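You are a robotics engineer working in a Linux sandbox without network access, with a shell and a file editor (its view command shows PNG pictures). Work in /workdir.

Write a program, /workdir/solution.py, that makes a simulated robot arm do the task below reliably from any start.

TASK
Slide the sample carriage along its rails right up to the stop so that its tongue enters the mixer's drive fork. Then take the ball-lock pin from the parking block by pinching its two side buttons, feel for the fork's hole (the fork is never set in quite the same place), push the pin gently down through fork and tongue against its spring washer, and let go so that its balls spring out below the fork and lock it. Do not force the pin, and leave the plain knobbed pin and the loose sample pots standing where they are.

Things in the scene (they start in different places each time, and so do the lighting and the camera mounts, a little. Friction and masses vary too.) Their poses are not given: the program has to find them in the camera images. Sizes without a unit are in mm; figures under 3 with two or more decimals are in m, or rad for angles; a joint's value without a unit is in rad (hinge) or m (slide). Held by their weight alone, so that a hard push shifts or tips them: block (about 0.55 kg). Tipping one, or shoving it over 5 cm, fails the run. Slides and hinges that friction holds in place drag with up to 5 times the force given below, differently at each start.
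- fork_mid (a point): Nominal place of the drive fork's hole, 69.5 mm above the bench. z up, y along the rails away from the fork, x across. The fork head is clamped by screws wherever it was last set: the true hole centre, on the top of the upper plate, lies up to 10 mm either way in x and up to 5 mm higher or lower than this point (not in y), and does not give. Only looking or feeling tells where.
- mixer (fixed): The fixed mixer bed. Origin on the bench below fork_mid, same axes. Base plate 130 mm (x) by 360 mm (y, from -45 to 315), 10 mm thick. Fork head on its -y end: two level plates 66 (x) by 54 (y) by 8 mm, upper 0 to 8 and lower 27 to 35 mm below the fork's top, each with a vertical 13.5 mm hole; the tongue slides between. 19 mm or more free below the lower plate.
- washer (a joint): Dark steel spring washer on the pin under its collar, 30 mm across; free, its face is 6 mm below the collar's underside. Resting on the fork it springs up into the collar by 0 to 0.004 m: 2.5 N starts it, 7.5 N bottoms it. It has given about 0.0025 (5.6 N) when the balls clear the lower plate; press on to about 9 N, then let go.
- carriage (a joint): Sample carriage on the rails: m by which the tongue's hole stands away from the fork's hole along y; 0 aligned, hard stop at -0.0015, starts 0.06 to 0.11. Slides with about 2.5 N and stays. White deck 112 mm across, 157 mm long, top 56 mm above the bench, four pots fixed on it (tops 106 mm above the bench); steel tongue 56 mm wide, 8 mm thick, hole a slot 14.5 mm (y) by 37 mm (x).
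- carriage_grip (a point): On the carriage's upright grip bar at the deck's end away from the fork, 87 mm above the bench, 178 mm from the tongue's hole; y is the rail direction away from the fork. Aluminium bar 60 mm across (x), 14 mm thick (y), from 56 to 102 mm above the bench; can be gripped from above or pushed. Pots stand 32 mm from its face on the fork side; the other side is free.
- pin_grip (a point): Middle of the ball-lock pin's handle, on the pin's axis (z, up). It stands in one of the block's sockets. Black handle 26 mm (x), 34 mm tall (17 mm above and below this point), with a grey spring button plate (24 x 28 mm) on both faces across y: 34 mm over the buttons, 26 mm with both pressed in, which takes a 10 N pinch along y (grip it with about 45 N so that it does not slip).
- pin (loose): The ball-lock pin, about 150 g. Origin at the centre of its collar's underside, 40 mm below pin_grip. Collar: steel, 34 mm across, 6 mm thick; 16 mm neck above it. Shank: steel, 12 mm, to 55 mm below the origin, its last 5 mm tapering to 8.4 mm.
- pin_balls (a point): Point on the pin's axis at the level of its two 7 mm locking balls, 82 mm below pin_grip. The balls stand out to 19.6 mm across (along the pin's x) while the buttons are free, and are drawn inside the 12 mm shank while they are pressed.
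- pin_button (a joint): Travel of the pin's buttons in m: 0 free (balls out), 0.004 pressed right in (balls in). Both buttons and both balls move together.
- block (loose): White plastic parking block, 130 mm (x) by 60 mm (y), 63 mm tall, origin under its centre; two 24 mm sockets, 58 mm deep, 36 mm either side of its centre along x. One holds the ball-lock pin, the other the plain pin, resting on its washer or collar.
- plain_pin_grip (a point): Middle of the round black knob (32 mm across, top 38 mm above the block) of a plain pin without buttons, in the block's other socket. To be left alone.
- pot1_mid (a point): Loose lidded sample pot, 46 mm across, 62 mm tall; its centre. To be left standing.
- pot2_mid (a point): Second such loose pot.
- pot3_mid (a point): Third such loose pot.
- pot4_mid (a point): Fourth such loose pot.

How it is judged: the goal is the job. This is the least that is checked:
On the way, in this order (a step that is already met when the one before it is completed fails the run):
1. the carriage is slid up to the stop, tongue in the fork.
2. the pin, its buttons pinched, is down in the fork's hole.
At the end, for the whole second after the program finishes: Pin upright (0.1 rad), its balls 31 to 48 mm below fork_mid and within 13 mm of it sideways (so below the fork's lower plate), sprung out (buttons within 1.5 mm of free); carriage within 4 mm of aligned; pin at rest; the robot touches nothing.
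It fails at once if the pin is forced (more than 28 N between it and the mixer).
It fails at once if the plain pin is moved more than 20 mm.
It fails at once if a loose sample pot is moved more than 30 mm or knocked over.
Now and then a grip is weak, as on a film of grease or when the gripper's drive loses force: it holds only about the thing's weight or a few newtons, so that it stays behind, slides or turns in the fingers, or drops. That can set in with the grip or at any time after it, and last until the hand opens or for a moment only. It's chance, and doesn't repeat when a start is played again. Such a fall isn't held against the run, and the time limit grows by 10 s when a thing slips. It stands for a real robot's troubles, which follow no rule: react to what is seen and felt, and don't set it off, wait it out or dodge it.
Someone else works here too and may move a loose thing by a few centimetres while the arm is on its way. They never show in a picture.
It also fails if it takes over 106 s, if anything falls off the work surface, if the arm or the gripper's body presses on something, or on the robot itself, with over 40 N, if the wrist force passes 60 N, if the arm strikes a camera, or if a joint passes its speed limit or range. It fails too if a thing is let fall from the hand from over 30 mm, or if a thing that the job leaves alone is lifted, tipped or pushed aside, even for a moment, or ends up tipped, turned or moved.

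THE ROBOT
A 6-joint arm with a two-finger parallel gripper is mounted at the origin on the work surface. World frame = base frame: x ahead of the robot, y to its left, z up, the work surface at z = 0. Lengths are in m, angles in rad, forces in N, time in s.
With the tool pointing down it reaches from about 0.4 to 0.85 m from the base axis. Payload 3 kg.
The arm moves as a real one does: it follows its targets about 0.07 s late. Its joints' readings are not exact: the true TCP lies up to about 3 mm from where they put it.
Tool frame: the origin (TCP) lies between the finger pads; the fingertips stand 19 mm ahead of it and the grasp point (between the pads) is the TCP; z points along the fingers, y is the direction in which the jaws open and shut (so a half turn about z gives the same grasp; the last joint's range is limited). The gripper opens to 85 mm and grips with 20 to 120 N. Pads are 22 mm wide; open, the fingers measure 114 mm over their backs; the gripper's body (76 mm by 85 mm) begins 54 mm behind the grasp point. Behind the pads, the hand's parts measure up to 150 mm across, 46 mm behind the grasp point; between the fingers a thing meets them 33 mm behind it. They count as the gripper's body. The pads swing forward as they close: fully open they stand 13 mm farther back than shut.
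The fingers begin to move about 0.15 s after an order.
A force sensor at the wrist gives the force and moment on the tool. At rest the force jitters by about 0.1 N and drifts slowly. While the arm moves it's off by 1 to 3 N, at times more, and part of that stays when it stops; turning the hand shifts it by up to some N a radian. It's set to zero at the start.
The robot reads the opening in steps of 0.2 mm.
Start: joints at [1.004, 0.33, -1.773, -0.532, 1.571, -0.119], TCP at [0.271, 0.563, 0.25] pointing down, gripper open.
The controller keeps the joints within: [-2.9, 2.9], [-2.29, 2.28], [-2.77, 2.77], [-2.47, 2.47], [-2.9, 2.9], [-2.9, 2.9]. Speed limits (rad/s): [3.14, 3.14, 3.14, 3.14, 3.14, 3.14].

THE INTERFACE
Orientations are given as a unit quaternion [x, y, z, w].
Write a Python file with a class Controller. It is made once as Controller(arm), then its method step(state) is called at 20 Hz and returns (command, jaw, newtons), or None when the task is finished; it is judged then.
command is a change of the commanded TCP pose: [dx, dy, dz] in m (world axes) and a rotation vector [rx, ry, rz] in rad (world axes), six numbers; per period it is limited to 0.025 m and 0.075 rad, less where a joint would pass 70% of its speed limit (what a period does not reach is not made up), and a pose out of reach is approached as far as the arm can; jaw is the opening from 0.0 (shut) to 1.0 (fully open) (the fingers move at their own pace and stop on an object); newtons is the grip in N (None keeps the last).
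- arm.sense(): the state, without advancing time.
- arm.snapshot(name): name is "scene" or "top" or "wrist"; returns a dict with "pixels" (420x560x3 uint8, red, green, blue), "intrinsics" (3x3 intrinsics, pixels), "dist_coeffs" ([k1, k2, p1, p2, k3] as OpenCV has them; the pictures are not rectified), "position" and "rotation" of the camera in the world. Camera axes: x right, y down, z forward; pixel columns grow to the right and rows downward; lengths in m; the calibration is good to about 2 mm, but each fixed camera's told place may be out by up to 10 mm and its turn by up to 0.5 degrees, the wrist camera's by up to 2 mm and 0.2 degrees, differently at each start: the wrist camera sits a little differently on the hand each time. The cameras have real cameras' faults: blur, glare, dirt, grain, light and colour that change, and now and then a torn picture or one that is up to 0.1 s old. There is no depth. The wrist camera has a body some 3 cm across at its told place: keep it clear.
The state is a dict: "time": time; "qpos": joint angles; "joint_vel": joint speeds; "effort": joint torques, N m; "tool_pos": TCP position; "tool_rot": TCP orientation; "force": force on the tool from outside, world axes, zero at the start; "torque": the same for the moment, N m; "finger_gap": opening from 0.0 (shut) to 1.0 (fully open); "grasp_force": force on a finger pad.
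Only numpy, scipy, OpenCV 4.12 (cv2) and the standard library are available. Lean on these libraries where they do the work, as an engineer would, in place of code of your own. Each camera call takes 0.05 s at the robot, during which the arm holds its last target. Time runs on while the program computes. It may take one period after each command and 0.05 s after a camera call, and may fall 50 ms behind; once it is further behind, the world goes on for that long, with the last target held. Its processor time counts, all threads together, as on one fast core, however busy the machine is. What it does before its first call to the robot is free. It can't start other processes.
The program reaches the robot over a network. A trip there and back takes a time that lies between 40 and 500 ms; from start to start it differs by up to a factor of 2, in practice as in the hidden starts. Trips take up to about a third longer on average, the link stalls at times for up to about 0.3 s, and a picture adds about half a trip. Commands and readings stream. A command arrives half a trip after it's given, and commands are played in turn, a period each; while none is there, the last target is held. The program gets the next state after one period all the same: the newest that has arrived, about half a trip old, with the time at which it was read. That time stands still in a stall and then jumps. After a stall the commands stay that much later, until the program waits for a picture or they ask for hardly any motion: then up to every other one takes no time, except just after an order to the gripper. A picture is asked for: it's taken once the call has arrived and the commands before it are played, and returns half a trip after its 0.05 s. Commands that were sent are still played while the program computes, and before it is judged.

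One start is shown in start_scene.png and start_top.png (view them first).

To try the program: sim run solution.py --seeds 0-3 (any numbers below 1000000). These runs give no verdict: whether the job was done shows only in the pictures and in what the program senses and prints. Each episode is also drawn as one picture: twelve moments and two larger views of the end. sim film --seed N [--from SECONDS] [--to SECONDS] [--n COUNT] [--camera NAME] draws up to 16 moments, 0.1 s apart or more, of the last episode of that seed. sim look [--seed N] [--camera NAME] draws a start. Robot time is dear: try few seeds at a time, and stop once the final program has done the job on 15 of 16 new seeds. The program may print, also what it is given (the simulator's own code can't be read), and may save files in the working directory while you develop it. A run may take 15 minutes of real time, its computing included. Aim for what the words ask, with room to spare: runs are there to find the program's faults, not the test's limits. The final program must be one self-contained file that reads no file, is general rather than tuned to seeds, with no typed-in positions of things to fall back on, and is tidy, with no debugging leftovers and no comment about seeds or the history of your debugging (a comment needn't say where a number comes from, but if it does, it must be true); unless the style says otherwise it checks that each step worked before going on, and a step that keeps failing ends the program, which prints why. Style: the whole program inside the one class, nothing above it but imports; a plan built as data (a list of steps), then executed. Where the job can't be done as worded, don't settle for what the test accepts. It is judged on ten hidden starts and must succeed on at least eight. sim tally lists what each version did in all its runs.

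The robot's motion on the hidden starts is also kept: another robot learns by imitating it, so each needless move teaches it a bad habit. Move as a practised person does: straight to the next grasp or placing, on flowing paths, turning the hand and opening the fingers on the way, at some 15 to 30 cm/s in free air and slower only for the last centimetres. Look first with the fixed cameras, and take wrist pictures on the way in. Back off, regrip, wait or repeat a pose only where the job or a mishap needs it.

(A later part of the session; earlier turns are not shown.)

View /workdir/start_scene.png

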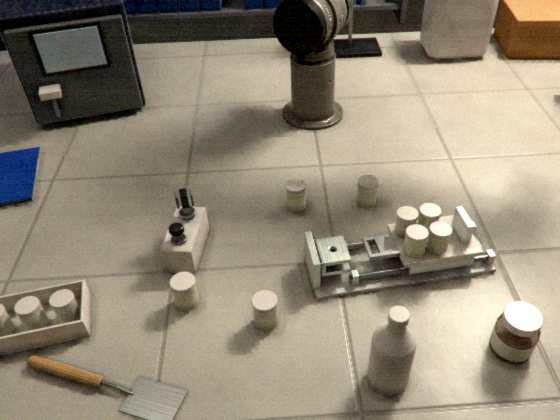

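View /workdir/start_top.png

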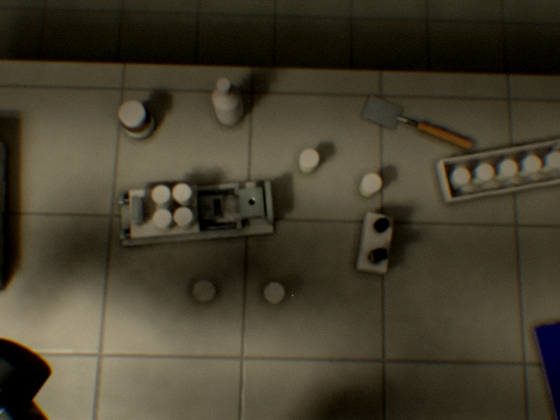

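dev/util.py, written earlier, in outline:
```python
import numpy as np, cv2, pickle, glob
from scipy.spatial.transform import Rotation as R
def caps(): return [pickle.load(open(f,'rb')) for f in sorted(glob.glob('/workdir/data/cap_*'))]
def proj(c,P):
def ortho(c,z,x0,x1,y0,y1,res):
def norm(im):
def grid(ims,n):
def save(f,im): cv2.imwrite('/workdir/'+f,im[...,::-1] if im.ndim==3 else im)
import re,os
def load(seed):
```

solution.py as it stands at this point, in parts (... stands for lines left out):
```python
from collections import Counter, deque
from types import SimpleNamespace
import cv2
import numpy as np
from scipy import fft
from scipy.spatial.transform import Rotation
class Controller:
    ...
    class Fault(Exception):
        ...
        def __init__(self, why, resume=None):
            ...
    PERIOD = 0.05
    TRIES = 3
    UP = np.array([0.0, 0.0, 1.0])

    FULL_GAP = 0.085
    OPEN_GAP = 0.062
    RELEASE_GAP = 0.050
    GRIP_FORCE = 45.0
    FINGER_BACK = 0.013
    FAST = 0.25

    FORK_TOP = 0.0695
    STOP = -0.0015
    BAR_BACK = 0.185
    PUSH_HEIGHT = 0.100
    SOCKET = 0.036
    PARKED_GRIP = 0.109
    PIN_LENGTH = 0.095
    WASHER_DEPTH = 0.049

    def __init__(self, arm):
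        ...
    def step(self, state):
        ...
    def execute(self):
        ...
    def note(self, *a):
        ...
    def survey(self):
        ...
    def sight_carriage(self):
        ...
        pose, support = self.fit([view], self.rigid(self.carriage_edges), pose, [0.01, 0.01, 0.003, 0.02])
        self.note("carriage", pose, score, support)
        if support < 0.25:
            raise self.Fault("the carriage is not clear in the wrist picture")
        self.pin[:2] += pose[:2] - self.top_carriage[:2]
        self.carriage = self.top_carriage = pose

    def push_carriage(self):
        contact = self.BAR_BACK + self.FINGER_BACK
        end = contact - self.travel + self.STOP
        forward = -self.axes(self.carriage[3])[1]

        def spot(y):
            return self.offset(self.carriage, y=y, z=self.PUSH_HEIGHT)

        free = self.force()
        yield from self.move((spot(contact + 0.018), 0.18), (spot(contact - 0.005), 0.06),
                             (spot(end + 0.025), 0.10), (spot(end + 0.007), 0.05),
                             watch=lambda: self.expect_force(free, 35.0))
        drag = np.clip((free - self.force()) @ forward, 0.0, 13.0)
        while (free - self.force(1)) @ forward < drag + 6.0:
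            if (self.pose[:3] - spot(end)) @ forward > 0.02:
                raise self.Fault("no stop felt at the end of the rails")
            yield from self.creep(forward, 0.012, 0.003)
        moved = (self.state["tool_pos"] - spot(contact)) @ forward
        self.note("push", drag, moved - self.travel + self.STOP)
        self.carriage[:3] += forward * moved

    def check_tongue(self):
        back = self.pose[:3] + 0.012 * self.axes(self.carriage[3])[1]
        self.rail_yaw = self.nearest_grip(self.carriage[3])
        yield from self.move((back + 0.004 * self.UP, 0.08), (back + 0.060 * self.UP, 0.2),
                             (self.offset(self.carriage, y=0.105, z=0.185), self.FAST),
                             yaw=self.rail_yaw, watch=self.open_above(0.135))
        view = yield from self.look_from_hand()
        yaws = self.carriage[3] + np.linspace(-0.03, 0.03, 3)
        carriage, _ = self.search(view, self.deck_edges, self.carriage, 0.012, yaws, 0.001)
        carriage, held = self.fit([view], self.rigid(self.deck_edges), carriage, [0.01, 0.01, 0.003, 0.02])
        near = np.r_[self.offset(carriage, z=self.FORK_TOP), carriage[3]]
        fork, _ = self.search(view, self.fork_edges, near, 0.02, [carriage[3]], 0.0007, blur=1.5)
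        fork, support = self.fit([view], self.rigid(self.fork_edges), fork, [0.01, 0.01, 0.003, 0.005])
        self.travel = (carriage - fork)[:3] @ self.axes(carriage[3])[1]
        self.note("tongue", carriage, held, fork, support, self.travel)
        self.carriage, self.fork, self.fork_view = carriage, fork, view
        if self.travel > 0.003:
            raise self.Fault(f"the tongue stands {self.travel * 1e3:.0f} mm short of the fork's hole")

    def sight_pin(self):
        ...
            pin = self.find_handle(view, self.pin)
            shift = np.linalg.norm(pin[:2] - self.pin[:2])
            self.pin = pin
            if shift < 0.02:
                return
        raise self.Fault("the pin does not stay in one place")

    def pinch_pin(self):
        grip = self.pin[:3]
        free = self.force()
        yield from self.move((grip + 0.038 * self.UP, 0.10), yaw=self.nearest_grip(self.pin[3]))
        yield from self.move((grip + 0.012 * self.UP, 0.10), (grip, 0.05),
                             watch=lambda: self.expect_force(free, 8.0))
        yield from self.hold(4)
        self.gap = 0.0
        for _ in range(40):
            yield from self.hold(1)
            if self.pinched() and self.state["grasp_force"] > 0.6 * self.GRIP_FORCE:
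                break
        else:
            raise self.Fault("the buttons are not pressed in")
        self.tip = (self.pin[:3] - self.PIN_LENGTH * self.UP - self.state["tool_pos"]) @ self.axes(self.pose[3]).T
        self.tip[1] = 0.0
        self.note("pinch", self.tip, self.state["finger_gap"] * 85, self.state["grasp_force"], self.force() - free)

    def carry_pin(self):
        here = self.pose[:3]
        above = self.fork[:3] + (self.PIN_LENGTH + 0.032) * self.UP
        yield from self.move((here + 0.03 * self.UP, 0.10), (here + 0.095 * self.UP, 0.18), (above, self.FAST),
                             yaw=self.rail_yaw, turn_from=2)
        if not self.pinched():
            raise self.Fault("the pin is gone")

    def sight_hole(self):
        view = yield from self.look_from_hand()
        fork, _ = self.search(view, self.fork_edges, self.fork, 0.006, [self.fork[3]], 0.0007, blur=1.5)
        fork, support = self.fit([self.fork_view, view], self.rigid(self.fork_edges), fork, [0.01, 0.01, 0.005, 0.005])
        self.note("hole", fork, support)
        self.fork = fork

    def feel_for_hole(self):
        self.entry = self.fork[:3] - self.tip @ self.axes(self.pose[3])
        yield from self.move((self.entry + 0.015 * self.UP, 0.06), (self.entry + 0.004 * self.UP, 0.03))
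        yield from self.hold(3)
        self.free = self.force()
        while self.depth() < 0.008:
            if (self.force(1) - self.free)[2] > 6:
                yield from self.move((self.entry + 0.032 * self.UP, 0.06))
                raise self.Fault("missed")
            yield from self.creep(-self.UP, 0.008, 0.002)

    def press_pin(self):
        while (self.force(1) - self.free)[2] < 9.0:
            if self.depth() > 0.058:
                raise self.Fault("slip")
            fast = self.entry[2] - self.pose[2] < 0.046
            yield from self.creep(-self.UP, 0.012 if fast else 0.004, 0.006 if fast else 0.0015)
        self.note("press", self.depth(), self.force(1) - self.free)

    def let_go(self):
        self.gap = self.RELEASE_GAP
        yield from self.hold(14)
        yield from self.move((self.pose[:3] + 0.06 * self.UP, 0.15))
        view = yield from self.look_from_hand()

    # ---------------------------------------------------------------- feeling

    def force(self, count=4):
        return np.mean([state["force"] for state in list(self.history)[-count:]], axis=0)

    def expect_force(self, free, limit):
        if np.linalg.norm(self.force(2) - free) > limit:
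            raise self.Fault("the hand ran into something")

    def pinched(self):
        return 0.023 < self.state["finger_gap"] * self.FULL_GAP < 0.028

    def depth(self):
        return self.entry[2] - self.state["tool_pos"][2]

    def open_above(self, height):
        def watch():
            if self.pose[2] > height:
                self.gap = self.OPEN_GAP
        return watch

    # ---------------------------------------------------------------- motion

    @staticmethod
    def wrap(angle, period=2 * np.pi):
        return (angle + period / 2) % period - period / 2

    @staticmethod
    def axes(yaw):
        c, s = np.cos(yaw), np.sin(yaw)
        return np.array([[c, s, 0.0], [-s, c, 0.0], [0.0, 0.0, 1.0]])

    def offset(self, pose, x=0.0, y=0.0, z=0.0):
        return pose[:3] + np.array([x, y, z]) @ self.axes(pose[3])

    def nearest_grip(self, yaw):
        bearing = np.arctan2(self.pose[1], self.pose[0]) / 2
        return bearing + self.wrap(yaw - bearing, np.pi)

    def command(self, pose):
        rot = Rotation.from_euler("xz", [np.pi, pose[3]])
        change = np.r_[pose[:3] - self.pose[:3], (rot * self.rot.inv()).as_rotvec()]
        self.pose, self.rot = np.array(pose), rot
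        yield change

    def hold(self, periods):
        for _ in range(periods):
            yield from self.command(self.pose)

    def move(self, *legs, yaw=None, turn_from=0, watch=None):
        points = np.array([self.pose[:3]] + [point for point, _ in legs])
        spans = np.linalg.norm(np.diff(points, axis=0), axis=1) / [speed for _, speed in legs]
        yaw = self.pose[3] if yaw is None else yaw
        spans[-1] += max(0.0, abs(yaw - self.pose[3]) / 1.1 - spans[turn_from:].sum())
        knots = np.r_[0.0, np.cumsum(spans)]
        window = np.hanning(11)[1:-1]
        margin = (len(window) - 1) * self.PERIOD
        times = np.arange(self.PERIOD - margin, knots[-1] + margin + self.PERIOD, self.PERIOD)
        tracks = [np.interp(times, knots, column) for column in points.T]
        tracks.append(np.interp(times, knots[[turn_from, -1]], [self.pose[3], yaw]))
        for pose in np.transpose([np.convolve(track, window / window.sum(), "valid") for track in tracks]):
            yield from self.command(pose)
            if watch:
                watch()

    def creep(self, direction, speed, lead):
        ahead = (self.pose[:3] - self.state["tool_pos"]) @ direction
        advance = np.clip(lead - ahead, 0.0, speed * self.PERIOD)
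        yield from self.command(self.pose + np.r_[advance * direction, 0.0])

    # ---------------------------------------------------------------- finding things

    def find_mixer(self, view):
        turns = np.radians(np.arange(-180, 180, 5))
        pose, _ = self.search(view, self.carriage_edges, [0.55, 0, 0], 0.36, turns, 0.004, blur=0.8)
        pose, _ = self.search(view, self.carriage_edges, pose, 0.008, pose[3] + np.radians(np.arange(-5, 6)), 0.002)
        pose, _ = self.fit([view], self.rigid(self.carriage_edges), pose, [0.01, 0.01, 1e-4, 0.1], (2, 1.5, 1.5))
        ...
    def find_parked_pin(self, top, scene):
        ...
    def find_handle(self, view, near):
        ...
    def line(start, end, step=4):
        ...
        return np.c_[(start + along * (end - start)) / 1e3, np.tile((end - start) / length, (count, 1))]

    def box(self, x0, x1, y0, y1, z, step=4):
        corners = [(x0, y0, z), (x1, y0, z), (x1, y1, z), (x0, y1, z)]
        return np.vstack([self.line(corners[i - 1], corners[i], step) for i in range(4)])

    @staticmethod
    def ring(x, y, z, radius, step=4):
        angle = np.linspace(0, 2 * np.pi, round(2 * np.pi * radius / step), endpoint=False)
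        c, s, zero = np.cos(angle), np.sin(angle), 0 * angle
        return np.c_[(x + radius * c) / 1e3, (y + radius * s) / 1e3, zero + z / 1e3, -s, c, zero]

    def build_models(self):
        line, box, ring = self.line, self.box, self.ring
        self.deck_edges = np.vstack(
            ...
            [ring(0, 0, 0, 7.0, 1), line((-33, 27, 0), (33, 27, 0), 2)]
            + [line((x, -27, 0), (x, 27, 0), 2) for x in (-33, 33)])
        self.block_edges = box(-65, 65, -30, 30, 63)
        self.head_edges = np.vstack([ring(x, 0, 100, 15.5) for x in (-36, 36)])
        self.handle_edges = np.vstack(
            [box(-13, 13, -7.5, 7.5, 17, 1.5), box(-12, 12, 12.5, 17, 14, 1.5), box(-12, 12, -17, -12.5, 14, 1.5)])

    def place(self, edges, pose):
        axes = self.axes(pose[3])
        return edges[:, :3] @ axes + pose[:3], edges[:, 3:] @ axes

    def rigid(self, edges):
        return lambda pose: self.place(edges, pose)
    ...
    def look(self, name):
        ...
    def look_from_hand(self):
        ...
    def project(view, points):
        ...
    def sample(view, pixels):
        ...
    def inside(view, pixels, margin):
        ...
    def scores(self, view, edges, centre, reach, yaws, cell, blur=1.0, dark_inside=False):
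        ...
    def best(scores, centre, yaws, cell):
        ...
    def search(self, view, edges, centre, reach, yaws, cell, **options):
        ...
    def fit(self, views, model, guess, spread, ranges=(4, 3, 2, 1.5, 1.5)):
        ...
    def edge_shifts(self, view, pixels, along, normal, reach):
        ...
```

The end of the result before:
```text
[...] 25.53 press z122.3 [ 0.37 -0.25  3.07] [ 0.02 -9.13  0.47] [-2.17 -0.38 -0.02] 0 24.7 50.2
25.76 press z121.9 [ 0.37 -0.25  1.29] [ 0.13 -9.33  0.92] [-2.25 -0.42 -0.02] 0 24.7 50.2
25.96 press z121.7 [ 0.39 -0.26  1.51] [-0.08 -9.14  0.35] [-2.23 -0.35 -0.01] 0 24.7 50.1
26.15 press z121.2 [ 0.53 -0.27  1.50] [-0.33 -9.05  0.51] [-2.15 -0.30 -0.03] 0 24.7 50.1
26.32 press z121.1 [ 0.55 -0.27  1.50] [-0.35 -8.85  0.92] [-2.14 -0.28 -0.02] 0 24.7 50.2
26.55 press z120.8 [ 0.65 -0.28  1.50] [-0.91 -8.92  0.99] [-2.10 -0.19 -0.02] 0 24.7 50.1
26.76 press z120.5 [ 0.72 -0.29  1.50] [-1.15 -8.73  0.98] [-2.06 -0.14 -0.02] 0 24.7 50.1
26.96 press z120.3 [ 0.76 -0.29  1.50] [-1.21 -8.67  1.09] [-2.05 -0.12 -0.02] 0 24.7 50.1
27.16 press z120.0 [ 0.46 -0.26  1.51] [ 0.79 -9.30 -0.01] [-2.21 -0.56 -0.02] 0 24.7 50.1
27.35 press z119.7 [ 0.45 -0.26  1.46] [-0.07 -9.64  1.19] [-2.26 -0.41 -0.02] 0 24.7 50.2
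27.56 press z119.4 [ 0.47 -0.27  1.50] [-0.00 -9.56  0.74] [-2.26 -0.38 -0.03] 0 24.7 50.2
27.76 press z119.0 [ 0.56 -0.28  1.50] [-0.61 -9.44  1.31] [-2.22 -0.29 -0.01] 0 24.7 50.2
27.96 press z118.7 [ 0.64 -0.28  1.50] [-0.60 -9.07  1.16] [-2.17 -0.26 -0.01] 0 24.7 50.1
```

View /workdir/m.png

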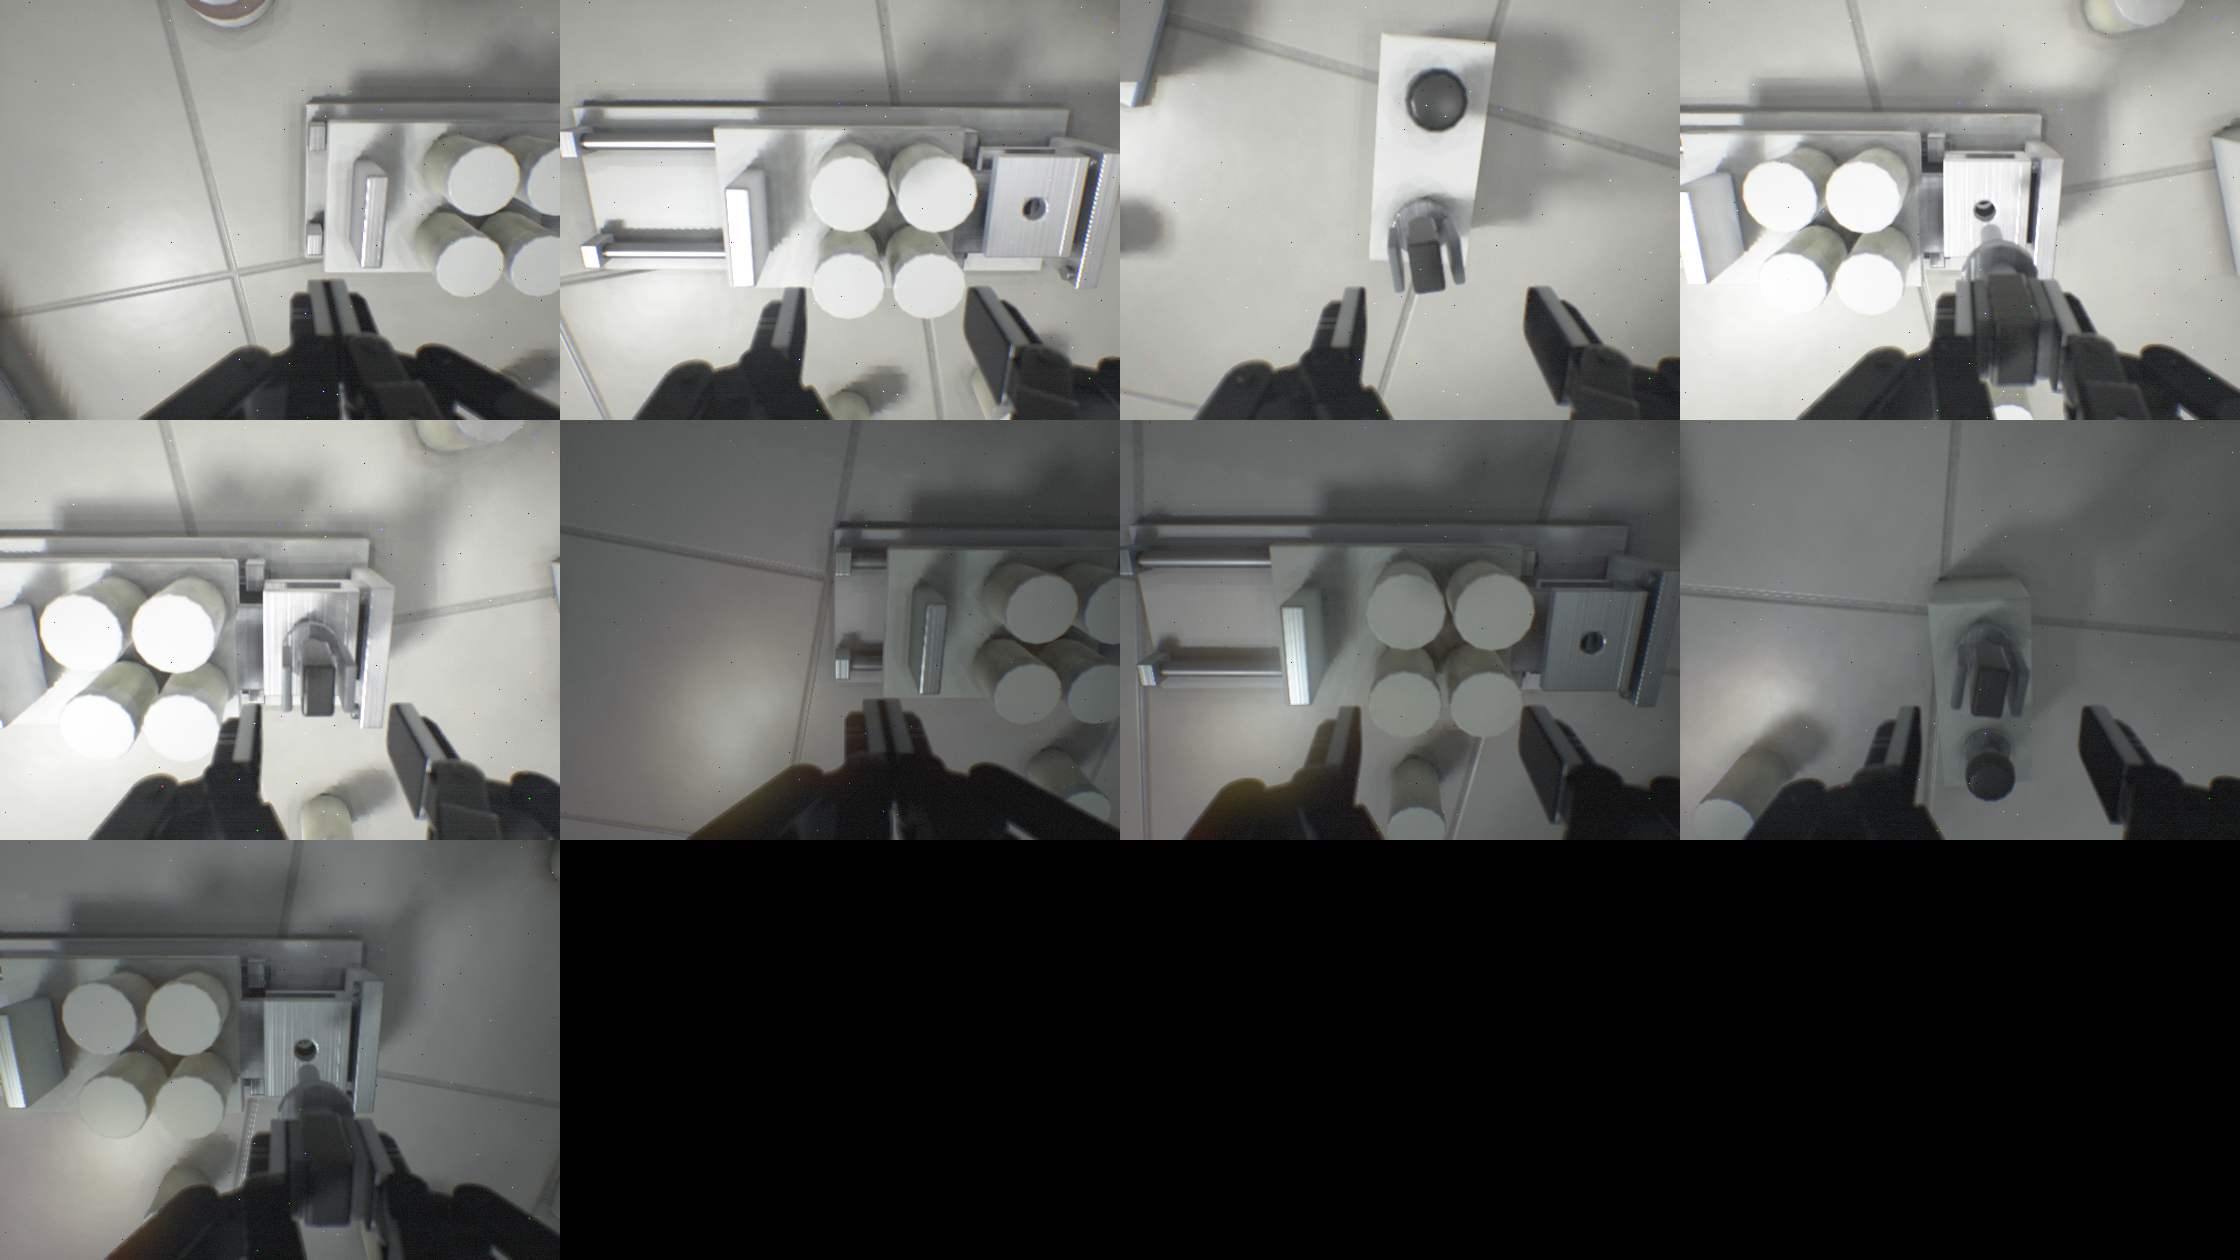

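```bash
cd /workdir/dev; python3 -c "
from util import *
trace(1,['feel','press'],6,28,36);trace(1,['push'],2)
Z=lambda im,x,y,w,h,s: cv2.resize(im[y:y+h,x:x+w],None,fx=s,fy=s,interpolation=cv2.INTER_CUBIC)
save('m.png',grid([norm(Z(load(s)[1][6]['pixels'],250,185,150,220,5)) for s in (0,1)],2))
"
```

View /workdir/m.png

```text
28.04 press z118.6 [ 0.66 -0.29  1.50] [-0.63 -9.03  0.96] [-2.17 -0.23 -0.02] 0 24.7 50.1
28.32 press z118.3 [ 0.75 -0.29  1.50] [-0.54 -9.05  0.92] [-2.11 -0.20 -0.01] 0 24.7 50.1
28.66 press z117.9 [ 0.63 -0.28  1.50] [ 0.97 -9.48  2.14] [-2.20 -0.58 -0.02] 0 24.7 50.3
28.95 press z117.7 [ 0.69 -0.29  1.50] [ 0.05 -9.26  4.01] [-2.19 -0.37 -0.03] 0 24.7 50.4
29.26 press z117.4 [ 0.64 -0.29  1.50] [ 0.87 -9.66  4.51] [-2.25 -0.58 -0.03] 0 24.7 50.5
29.55 press z117.3 [ 0.79 -0.30  1.50] [-1.11 -9.13  4.67] [-2.15 -0.12 -0.01] 0 24.7 50.4
29.86 press z117.1 [ 0.81 -0.30  1.50] [-0.81 -9.17  4.95] [-2.15 -0.16 -0.02] 0 24.7 50.5
30.15 press z116.9 [ 0.77 -0.30  1.50] [-0.30 -9.48  4.96] [-2.20 -0.33 -0.01] 0 24.7 50.5
30.45 press z116.8 [ 0.87 -0.31  1.52] [-1.35 -9.00  4.31] [-2.13 -0.04 -0.01] 0 24.7 50.4
30.75 press z116.8 [ 0.92 -0.32  1.50] [-1.57 -8.91  4.67] [-2.09 -0.02 -0.01] 0 24.7 50.4
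31.05 press z116.8 [ 0.92 -0.32  1.50] [-1.57 -8.87  4.54] [-2.10 -0.02  0.00] 0 24.7 50.4
31.34 press z116.8 [ 0.92 -0.31  1.50] [-1.56 -8.93  4.72] [-2.10 -0.02 -0.01] 0 24.7 50.4
31.65 press z116.8 [ 0.92 -0.32  1.50] [-1.61 -8.84  4.78] [-2.10 -0.03 -0.00] 0 24.7 50.4
31.95 press z116.8 [ 0.92 -0.32  1.50] [-1.59 -8.95  4.68] [-2.10 -0.02 -0.01] 0 24.7 50.4
32.23 press z116.8 [ 0.92 -0.31  1.50] [-1.56 -9.00  4.82] [-2.09 -0.03 -0.01] 0 24.7 50.4
32.56 press z116.8 [ 0.92 -0.31  1.50] [-1.56 -8.95  4.61] [-2.09 -0.02 -0.01] 0 24.7 50.4
32.86 press z116.8 [ 0.92 -0.32  1.50] [-1.64 -9.09  4.74] [-2.10 -0.03 -0.01] 0 24.7 50.4
33.15 press z116.8 [ 0.92 -0.32  1.50] [-1.58 -8.99  4.80] [-2.10 -0.03 -0.01] 0 24.7 50.4
33.46 press z116.8 [ 0.92 -0.32  1.50] [-1.65 -8.98  4.67] [-2.10 -0.02  0.00] 0 24.7 50.4
33.75 press z116.8 [ 0.92 -0.32  1.50] [-1.68 -8.91  4.58] [-2.10 -0.03 -0.01] 0 24.7 50.4
34.06 press z116.8 [ 0.92 -0.32  1.50] [-1.59 -8.92  4.80] [-2.09 -0.02 -0.01] 0 24.7 50.4
34.36 press z116.8 [ 0.92 -0.31  1.50] [-1.69 -8.98  4.71] [-2.10 -0.03 -0.00] 0 24.7 50.4
34.64 press z116.8 [ 0.92 -0.32  1.50] [-1.54 -8.96  4.71] [-2.09 -0.02 -0.01] 0 24.7 50.4
34.94 press z116.8 [ 0.92 -0.31  1.50] [-1.64 -9.03  4.70] [-2.10 -0.02 -0.01] 0 24.7 50.4
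35.26 press z116.8 [ 0.92 -0.31  1.50] [-1.65 -8.96  4.65] [-2.09 -0.03 -0.01] 0 24.7 50.4
35.56 press z116.8 [ 0.92 -0.32  1.50] [-1.62 -9.08  4.82] [-2.09 -0.03 -0.01] 0 24.7 50.4
35.86 press z116.8 [ 0.92 -0.31  1.50] [-1.74 -9.05  4.80] [-2.10 -0.02 -0.00] 0 24.7 50.4
3.69 push  z204.0 [-0.15  0.32  1.58] [-1.76 -0.16 -0.16] [-0.01  0.01 -0.01] 0 0.0 0.0
3.78 push  z198.5 [0.18 0.45 7.11] [-1.68  0.03 -0.13] [-0.00  0.01 -0.00] 0 0.0 0.0
3.88 push  z186.0 [ 0.80  0.69 19.48] [-1.78  0.18 -0.27] [ 0.00  0.02 -0.00] 0 0.0 0.0
3.97 push  z169.0 [ 2.10  1.21 36.14] [-2.12 -0.04 -0.78] [-0.01  0.02  0.00] 0 0.0 0.0
4.09 push  z151.1 [ 5.24  2.48 49.82] [-1.41 -0.20  0.86] [ 0.00 -0.01 -0.00] 0 0.0 0.0
4.15 push  z133.1 [ 5.67  2.65 60.52] [-1.30 -0.72  1.22] [ 0.00  0.02 -0.01] 0 0.0 0.0
4.28 push  z116.6 [ 5.41  3.03 56.49] [-0.39 -0.03  0.08] [-0.01  0.02 -0.01] 0 0.0 0.0
4.38 push  z105.0 [ 4.66  4.97 49.27] [-1.51  0.41  1.59] [ 0.00  0.01 -0.00] 0 0.0 0.0
4.49 push  z100.1 [ 3.52  9.13 38.03] [-1.77  0.96  1.30] [-0.00  0.00 -0.00] 0 0.0 0.0
4.58 push  z99.4 [ 1.77 14.31 23.66] [-1.30 -0.80  0.69] [ 0.02  0.03 -0.01] 0 0.0 0.0
4.68 push  z99.4 [ 0.31 18.37 10.87] [-1.19 -0.99 -1.14] [ 0.02  0.03 -0.01] 0 0.0 0.0
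4.79 push  z99.4 [-1.27 21.12  3.77] [-2.34 -0.36 -0.13] [ 0.01  0.02 -0.00] 0 0.0 0.0
4.88 push  z99.4 [-2.79 24.65  1.70] [-1.62 -0.47  0.19] [ 0.01  0.02 -0.01] 0 0.0 0.0
4.99 push  z99.4 [-4.44 27.07 -0.71] [-1.53 -0.38  1.64] [ 0.29 -0.08  0.00] 0 -0.0 1.6
5.08 push  z99.4 [-5.24 31.81 -1.27] [-5.15 11.71 12.56] [ 1.84  0.47 -0.02] 0 -0.0 6.0
5.19 push  z99.4 [-5.06 30.55 -1.48] [-4.56 11.23 13.82] [ 1.86  0.50 -0.02] 0 -0.0 6.1
5.29 push  z99.4 [-4.60 27.74 -1.56] [-5.73 10.51 12.50] [ 1.84  0.57 -0.03] 0 -0.0 6.1
5.38 push  z99.4 [-3.99 24.21 -1.62] [-5.93 10.36 11.47] [ 1.81  0.63 -0.04] 0 -0.0 6.0
5.48 push  z99.4 [-3.23 19.82 -1.69] [-5.69 11.01 12.58] [ 1.76  0.66 -0.04] 0 -0.0 6.0
5.59 push  z99.4 [-2.39 15.11 -1.74] [-5.50 11.26 12.03] [ 1.75  0.69 -0.04] 0 -0.0 5.9
5.66 push  z99.4 [-1.93 12.49 -1.77] [-5.50 10.62 12.07] [ 1.75  0.71 -0.04] 0 -0.0 5.9
5.78 push  z99.4 [-0.90  6.75 -1.80] [-5.76 10.80 11.71] [ 1.72  0.72 -0.05] 0 -0.0 5.9
5.89 push  z99.4 [-0.28  3.26 -1.83] [-6.15 10.50 11.57] [ 1.70  0.71 -0.05] 0 -0.0 5.8
5.99 push  z99.4 [-0.23  2.96 -1.84] [-6.68 10.14 12.08] [ 1.69  0.73 -0.05] 0 -0.0 5.8
6.08 push  z99.4 [-0.24  3.01 -1.84] [-6.04 10.37 12.22] [ 1.70  0.73 -0.04] 0 -0.0 5.8
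6.17 push  z99.4 [-0.24  3.01 -1.84] [-5.86 10.60 11.90] [ 1.72  0.68 -0.04] 0 -0.0 5.8
6.27 push  z99.4 [-0.25  3.00 -1.84] [-5.82 10.73 12.11] [ 1.73  0.66 -0.04] 0 -0.0 5.8
6.39 push  z99.4 [-0.25  3.01 -1.84] [-6.30 10.58 12.11] [ 1.70  0.74 -0.04] 0 -0.0 5.8
6.48 push  z99.4 [-0.25  3.00 -1.84] [-6.14 10.60 11.98] [ 1.71  0.73 -0.05] 0 -0.0 5.8
6.58 push  z99.4 [-0.25  3.00 -1.84] [-6.28 10.72 12.21] [ 1.72  0.74 -0.04] 0 -0.0 5.8
6.68 push  z99.4 [-0.25  3.00 -1.84] [-6.49 10.19 12.22] [ 1.69  0.76 -0.05] 0 -0.0 5.8
6.79 push  z99.4 [-0.25  3.00 -1.85] [-6.20 10.53 12.20] [ 1.69  0.77 -0.04] 0 -0.0 5.8
6.89 push  z99.4 [-0.25  3.00 -1.85] [-6.19 10.43 12.14] [ 1.71  0.77 -0.05] 0 -0.0 5.8
6.98 push  z99.4 [-0.26  3.00 -1.85] [-6.30 10.41 12.30] [ 1.69  0.79 -0.06] 0 -0.0 5.8
7.08 push  z99.4 [-0.26  3.00 -1.85] [-6.31 10.37 12.63] [ 1.69  0.80 -0.04] 0 -0.0 5.8
7.18 push  z99.4 [-0.26  3.00 -1.85] [-6.64 10.49 12.14] [ 1.70  0.80 -0.06] 0 -0.0 5.8
7.29 push  z99.4 [-0.26  3.00 -1.85] [-6.49  9.95 12.40] [ 1.69  0.81 -0.05] 0 -0.0 5.8
7.38 push  z99.4 [-0.26  3.00 -1.85] [-6.82 10.31 12.62] [ 1.68  0.83 -0.06] 0 -0.0 5.8
7.47 push  z99.4 [-0.26  3.00 -1.85] [-6.57 10.27 12.87] [ 1.69  0.84 -0.05] 0 -0.0 5.8
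7.58 push  z99.4 [-0.27  3.00 -1.85] [-6.93 10.33 12.69] [ 1.68  0.84 -0.06] 0 -0.0 5.8
7.68 push  z99.4 [-0.27  3.00 -1.85] [-6.74  9.94 12.81] [ 1.67  0.85 -0.06] 0 -0.0 5.8
7.79 push  z99.4 [-0.27  3.00 -1.85] [-6.89 10.13 12.97] [ 1.68  0.86 -0.05] 0 -0.0 5.8
7.88 push  z99.4 [-0.27  3.00 -1.85] [-6.72 10.48 12.62] [ 1.68  0.87 -0.07] 0 -0.0 5.8
7.97 push  z99.4 [-0.27  3.00 -1.86] [-6.60 10.28 12.91] [ 1.67  0.89 -0.06] 0 -0.0 5.8
8.07 push  z99.4 [-0.27  3.00 -1.86] [-7.06 10.64 12.84] [ 1.66  0.89 -0.06] 0 -0.0 5.8
8.19 push  z99.4 [-0.28  3.00 -1.86] [-6.95 10.72 12.77] [ 1.68  0.90 -0.06] 0 -0.0 5.8
8.28 push  z99.4 [-0.28  3.00 -1.86] [-7.35 10.41 12.95] [ 1.66  0.91 -0.06] 0 -0.0 5.8
8.38 push  z99.4 [-0.28  3.00 -1.86] [-7.22 10.22 13.25] [ 1.66  0.93 -0.06] 0 -0.0 5.8
8.48 push  z99.4 [-0.28  3.00 -1.86] [-7.11 10.43 12.77] [ 1.66  0.93 -0.06] 0 -0.0 5.8
8.58 push  z99.4 [-0.30  3.00 -1.83] [-7.67 15.15 12.69] [ 2.50  1.00 -0.06] 0 -0.0 8.2
8.69 push  z99.4 [-0.31  2.99 -1.82] [-7.30 15.72 12.34] [ 2.63  0.94 -0.05] 0 -0.0 8.5
```

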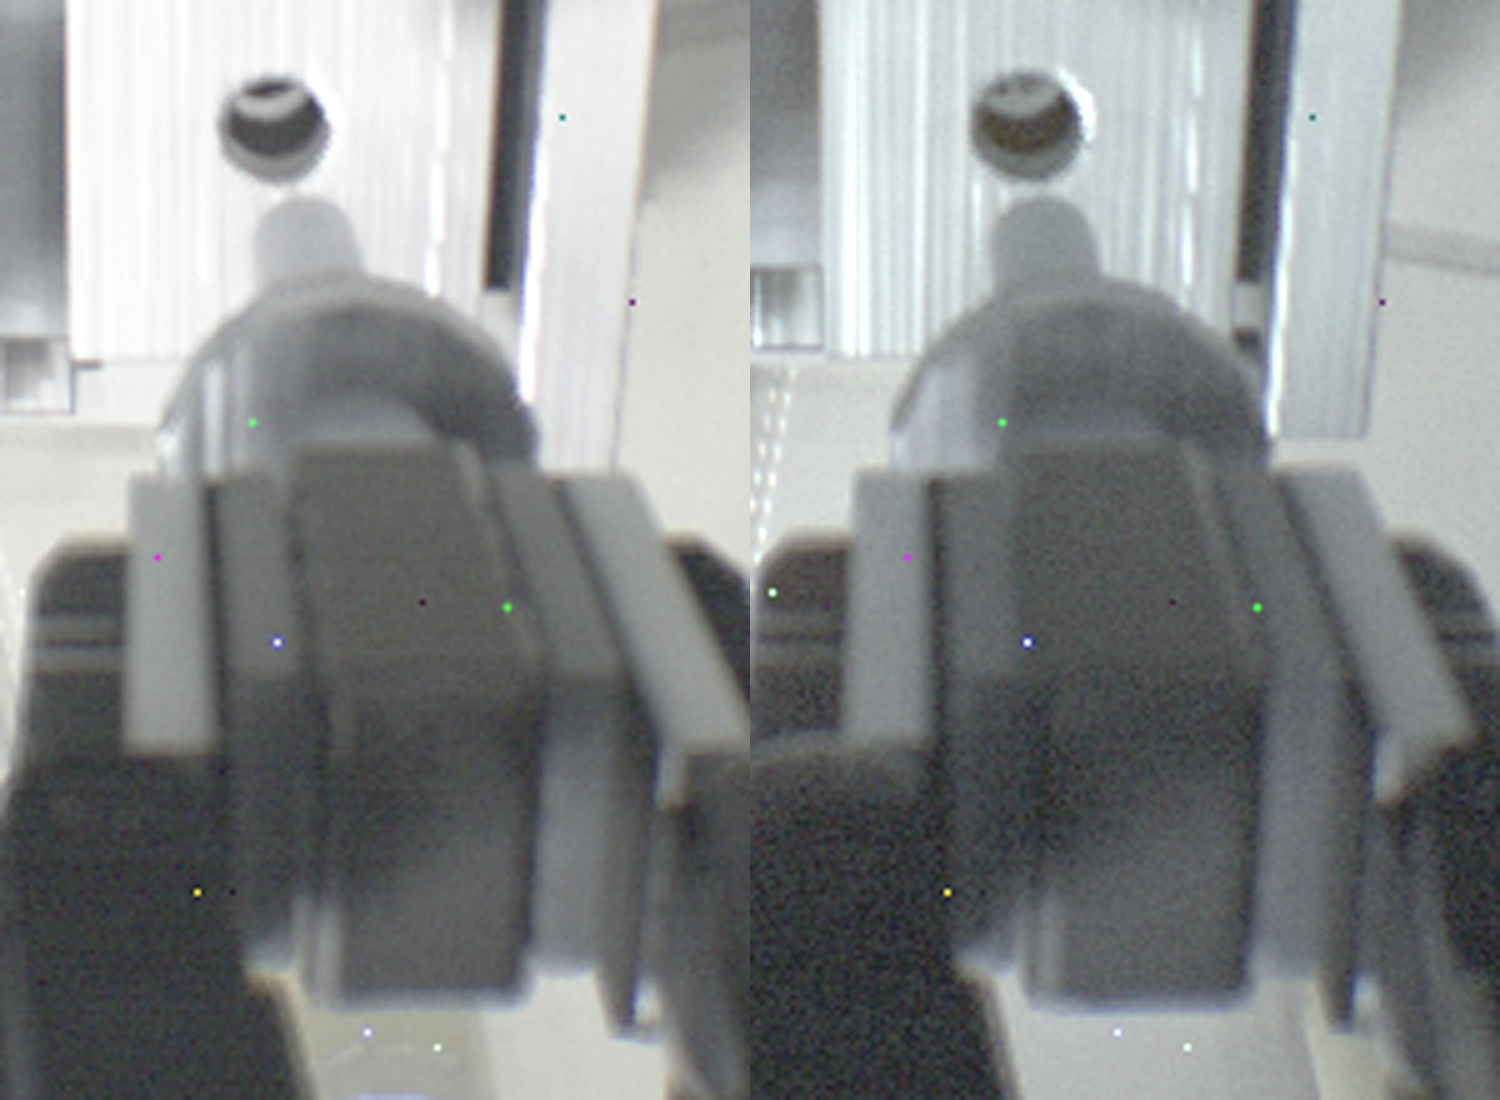

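```bash
cd /workdir; python3 - <<'E'
s=open('solution.py').read()
a=s.index('    def push_carriage(self):'); b=s.index('    def check_tongue(self):')
s=s[:a]+'''    def push_carriage(self):
        contact = self.BAR_BACK + self.FINGER_BACK
        end = contact - self.travel + self.STOP
        forward = -self.axes(self.carriage[3])[1]

        def spot(y):
            return self.offset(self.carriage, y=y, z=self.PUSH_HEIGHT)

        self.tare()
        yield from self.move((spot(contact + 0.020), 0.18), (spot(contact - 0.005), 0.06),
                             (spot(end + 0.020), 0.11), (spot(end + 0.004), 0.05),
                             watch=lambda: self.expect_force(40.0))
        drag = np.clip(-self.force(5) @ forward, 0.0, 14.0)
        while -self.force() @ forward < drag + 4.5:
            if (self.pose[:3] - spot(end)) @ forward > 0.02:
                raise self.Fault("no stop felt at the end of the rails")
            yield from self.creep(forward, 0.010, 0.0022)
        moved = (self.state["tool_pos"] - spot(contact)) @ forward
        self.note("push", drag, moved - self.travel + self.STOP)
        self.carriage[:3] += forward * moved

'''+s[b:]
a=s.index('    def pinch_pin(self):'); b=s.index('    def open_above(self')
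s=s[:a]+'''    def pinch_pin(self):
        grip = self.pin[:3]
        self.tare()
        yield from self.move((grip + 0.040 * self.UP, 0.10), (grip + 0.012 * self.UP, 0.10), (grip, 0.05),
                             yaw=self.nearest_grip(self.pin[3]), turn=(0, 1), watch=lambda: self.expect_force(9.0))
        self.gap = 0.0
        for _ in range(40):
            yield from self.hold(1)
            if self.pinched() and self.state["grasp_force"] > 0.6 * self.GRIP_FORCE:
                break
        else:
            raise self.Fault("the buttons are not pressed in")
        self.seat = np.r_[self.axes(self.pose[3]) @ (grip - self.state["tool_pos"]), 0.0, 0.0]
        self.note("pinch", self.seat, self.state["finger_gap"] * 85, self.state["grasp_force"], self.force())

    def carry_pin(self):
        here = self.pose[:3]
        above = self.fork[:3] + (self.PIN_LENGTH + 0.034) * self.UP
        yield from self.move((here + 0.03 * self.UP, 0.12), (here + 0.098 * self.UP, 0.2), (above, self.FAST),
                             yaw=self.rail_yaw, turn=(2, 3), watch=self.expect_pin)

    def sight_hole(self):
        view = yield from self.look_from_hand()
        self.expect_pin()
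        both = [self.fork_view, view]
        deck, held = self.fit(both, self.rigid(self.deck_edges), self.carriage, [0.01, 0.01, 0.005, 0.02])
        fork, _ = self.search(view, self.fork_edges, self.fork, 0.006, [self.fork[3]], 0.0007, blur=1.5)
        fork, support = self.fit(both, self.rigid(self.fork_edges), fork, [0.01, 0.01, 0.005, 0.005])
        fork2, support2 = self.fit([view], self.rigid(self.fork_edges), fork, [0.01, 0.01, 1e-5, 0.005], (2, 1.5))
        self.seat[2] += deck[2] - self.carriage[2]
        seat, s3 = self.fit([view], lambda seat: self.held(view, self.held_edges, seat), self.seat, [0.001, 0.003, 1e-4, 0.003, 0.003])
        self.note("hole", deck, held, fork, support, fork2 - fork, support2)
        self.note("seat", seat, s3)
        self.fork, self.carriage, self.seat = fork2, deck, seat
        tip = self.held(view, np.array([[0, 0, -self.PIN_LENGTH, 0, 0, 1]]), seat)[0][0]
        aim = self.offset(self.fork, y=-0.0004)
        self.entry = self.hand(view)[0] + aim - tip

    def feel_for_hole(self):
        yield from self.move((self.entry + 0.018 * self.UP, 0.07), (self.entry + 0.002 * self.UP, 0.035))
        yield from self.hold(2)
        self.tare()
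        while self.depth() < 0.002:
            self.expect_pin()
            if self.force()[2] > 4:
                yield from self.move((self.entry + 0.034 * self.UP, 0.06))
                raise self.Fault("missed")
            yield from self.creep(-self.UP, 0.008, 0.002, yielding=True)

    def press_pin(self):
        while self.force(2)[2] < 8.8:
            self.expect_pin()
            if self.depth() > 0.058:
                raise self.Fault("slip")
            commanded = self.entry[2] - self.pose[2]
            if commanded < 0.049:
                speed, slack = 0.022, 0.008
            else:
                speed, slack = 0.008, np.interp(self.force(2)[2], [4.0, 7.0], [0.002, 0.0008])
            yield from self.creep(-self.UP, speed, slack, yielding=True)
        self.note("press", self.depth(), self.force(), self.pose[:2] - self.entry[:2])

    def let_go(self):
        self.gap = self.RELEASE_GAP
        yield from self.hold(8)
        yield from self.move((self.pose[:3] + 0.06 * self.UP, 0.15))
        view = yield from self.look_from_hand()

    # ---------------------------------------------------------------- feeling

    def mean(self, key, count):
        return np.mean([state[key] for state in list(self.history)[-count:]], axis=0)

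    def tare(self):
        self.zero_force, self.zero_torque = self.mean("force", 4), self.mean("torque", 4)

    def force(self, count=1):
        return self.mean("force", count) - self.zero_force

    def side_force(self):
        return np.cross(self.UP, self.state["torque"] - self.zero_torque) / self.TIP_LEVER

    def expect_force(self, limit):
        if np.linalg.norm(self.force(2)) > limit:
            raise self.Fault("the hand ran into something")

    def expect_pin(self):
        if not self.pinched():
            raise self.Fault("the pin is no longer pinched", resume="sight pin")

    def pinched(self):
        return 0.023 < self.state["finger_gap"] * self.FULL_GAP < 0.028

    def depth(self):
        return self.entry[2] - self.state["tool_pos"][2]

'''+s[b:]
s=s.replace("yaw=None, turn_from=0, watch=None):","yaw=None, turn=None, watch=None):")
s=s.replace("        spans[-1] += max(0.0, abs(yaw - self.pose[3]) / 1.1 - spans[turn_from:].sum())","        first, last = turn or (0, len(legs))\n        spans[last - 1] += max(0.0, abs(yaw - self.pose[3]) / 1.1 - spans[first:last].sum())")
s=s.replace("knots[[turn_from, -1]]","knots[[first, last]]")
a=s.index('    def creep(self'); b=s.index('    # ---------------------------------------------------------------- finding')
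s=s[:a]+'''    def creep(self, direction, speed, slack, yielding=False):
        lead = slack + max(0.0, -self.force(2) @ direction) / self.STIFFNESS
        ahead = (self.pose[:3] - self.state["tool_pos"]) @ direction
        change = direction * np.clip(lead - ahead, 0.0, speed * self.PERIOD)
        if yielding and self.state["time"] > self.history[-2]["time"]:
            side = self.side_force()
            side = np.clip(side - np.clip(side, -0.6, 0.6), -8.0, 8.0)
            change += side * self.YIELD * self.PERIOD
        yield from self.command(self.pose + np.r_[change, 0.0])

'''+s[b:]
s=s.replace("    FAST = 0.25\n","    FAST = 0.25\n    STIFFNESS = 5000.0\n    YIELD = 0.00025\n    TIP_LEVER = 0.26\n")
s=s.replace('''    def ring(x, y, z, radius, step=4):
        angle = np.linspace(0, 2 * np.pi, round(2 * np.pi * radius / step), endpoint=False)
''','''    def ring(x, y, z, radius, step=4, arc=(0, 360)):
        start, end = np.radians(arc)
        count = round((end - start) * radius / step)
        angle = start + (end - start) * (np.arange(count) + 0.5) / count
''')
s=s.replace('''    def place(self, edges, pose):''','''        self.held_edges = np.vstack(
            [ring(0, 0, -90, 6, 0.6, (-70, 90)), ring(0, 0, -46, 15, 1.5, (-15, 35)),
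             ring(0, 0, -40, 17, 1.5, (-70, -25)), ring(0, 0, -40, 17, 1.5, (45, 85)),
             line((-13, -6, 17), (-13, 6, 17), 1.5)]
            + [line((-side * 1.15, side * 5.9, -88), (-side * 1.15, side * 5.9, -70), 2) for side in (-1, 1)])

    def hand(self, view):
        rot = view.rot @ self.mount[0].T
        return view.pos - rot @ self.mount[1], rot * [1, -1, -1]

    def held(self, view, edges, seat):
        pos, rot = self.hand(view)
        lean = rot @ Rotation.from_rotvec([seat[3], seat[4], 0.0]).as_matrix()
        return edges[:, :3] @ lean.T + pos + rot @ seat[:3], edges[:, 3:] @ lean.T

    def place(self, edges, pose):''').replace("1.5)])\n\n        self.held","1.5)])\n        self.held")
open('solution.py','w').write(s)
E
cat >> dev/util.py <<'E'
import sys; sys.path.insert(0,'/workdir')
from solution import Controller
class FakeArm:
    def __init__(s,st): s.st=st
    def sense(s): return s.st
    def snapshot(s,n): return s.shot
def ctl(seed):
    log,pics,notes=load(seed); arm=FakeArm(log[0][0]); c=Controller(arm); W=[]
    for p in pics:
        arm.shot=p; v=c.look(p['name']); v.rgb=cv2.undistort(p['pixels'],p['intrinsics'],p['dist_coeffs']); v.step=p['step']; v.cmd=p['cmd']; v.name=p['name']; W.append(v)
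    tool=R.from_quat(log[0][0]['tool_rot']).as_matrix(); w=[v for v in W if v.name=='wrist'][0]
    c.mount=(tool.T@w.rot,tool.T@(w.pos-log[0][0]['tool_pos']))
    N={}
    for n in notes: N.setdefault(n[0],[]).append(n[1:])
    return c,W,N,log
def draw(v,Ps,box,s):
    x,y,w,h=box; im=norm(cv2.resize(v.rgb[y:y+h,x:x+w],None,fx=s,fy=s,interpolation=cv2.INTER_CUBIC))
    for P in Ps:
        for u in Controller.project(v,P): cv2.circle(im,tuple(np.rint((u-[x,y]+.5)*s-.5).astype(int).tolist()),1,(255,0,0),-1)
    return im
E
cd dev; python3 -c "
from util import *
ims=[]
for s in (0,1):
    c,W,N,log=ctl(s); v=W[6]
    seat,q=c.fit([v],lambda x:c.held(v,c.held_edges,x),[0,0,-.0006,0,0],[.001,.003,1e-4,.003,.003]); print(seat*1e3,q)
    s2,q=c.fit([v],lambda x:c.held(v,c.held_edges,x),[0,0,-.0006,0,0],[.003,.003,.003,.03,.03]); print(s2*1e3,q)
    f=[[0.5826,-0.0658,0.0715,-0.1925],[0.5657,0.0047,0.0732,0.1807]][s]
    f,q=c.fit([v],c.rigid(c.fork_edges),f,[.01,.01,1e-5,.005],(2,1.5));print(f*1e3,q)
    ims.append(draw(v,[c.held(v,c.held_edges,seat)[0],c.place(c.fork_edges,f)[0]],(250,140,150,260),5))
save('m.png',grid(ims,2))
"
```

View /workdir/m.png

```text
[-0.7534 -0.8228 -0.6     0.2974  1.2463] 0.6245512337885698
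[-1.857  -1.3097 -4.0658  2.9965  4.0367] 0.6938772897421902
[ 582.686   -65.7364   71.4999 -192.7955] 0.5547151821672139
[-0.4214  0.6993 -0.6211 -0.2141  3.7283] 0.5712344235099078
[-1.1348  0.6161 -2.8193 -1.1306  6.6029] 0.6808494822721401
[565.4704   4.6491  73.1998 181.0847] 0.48415840601977245
```

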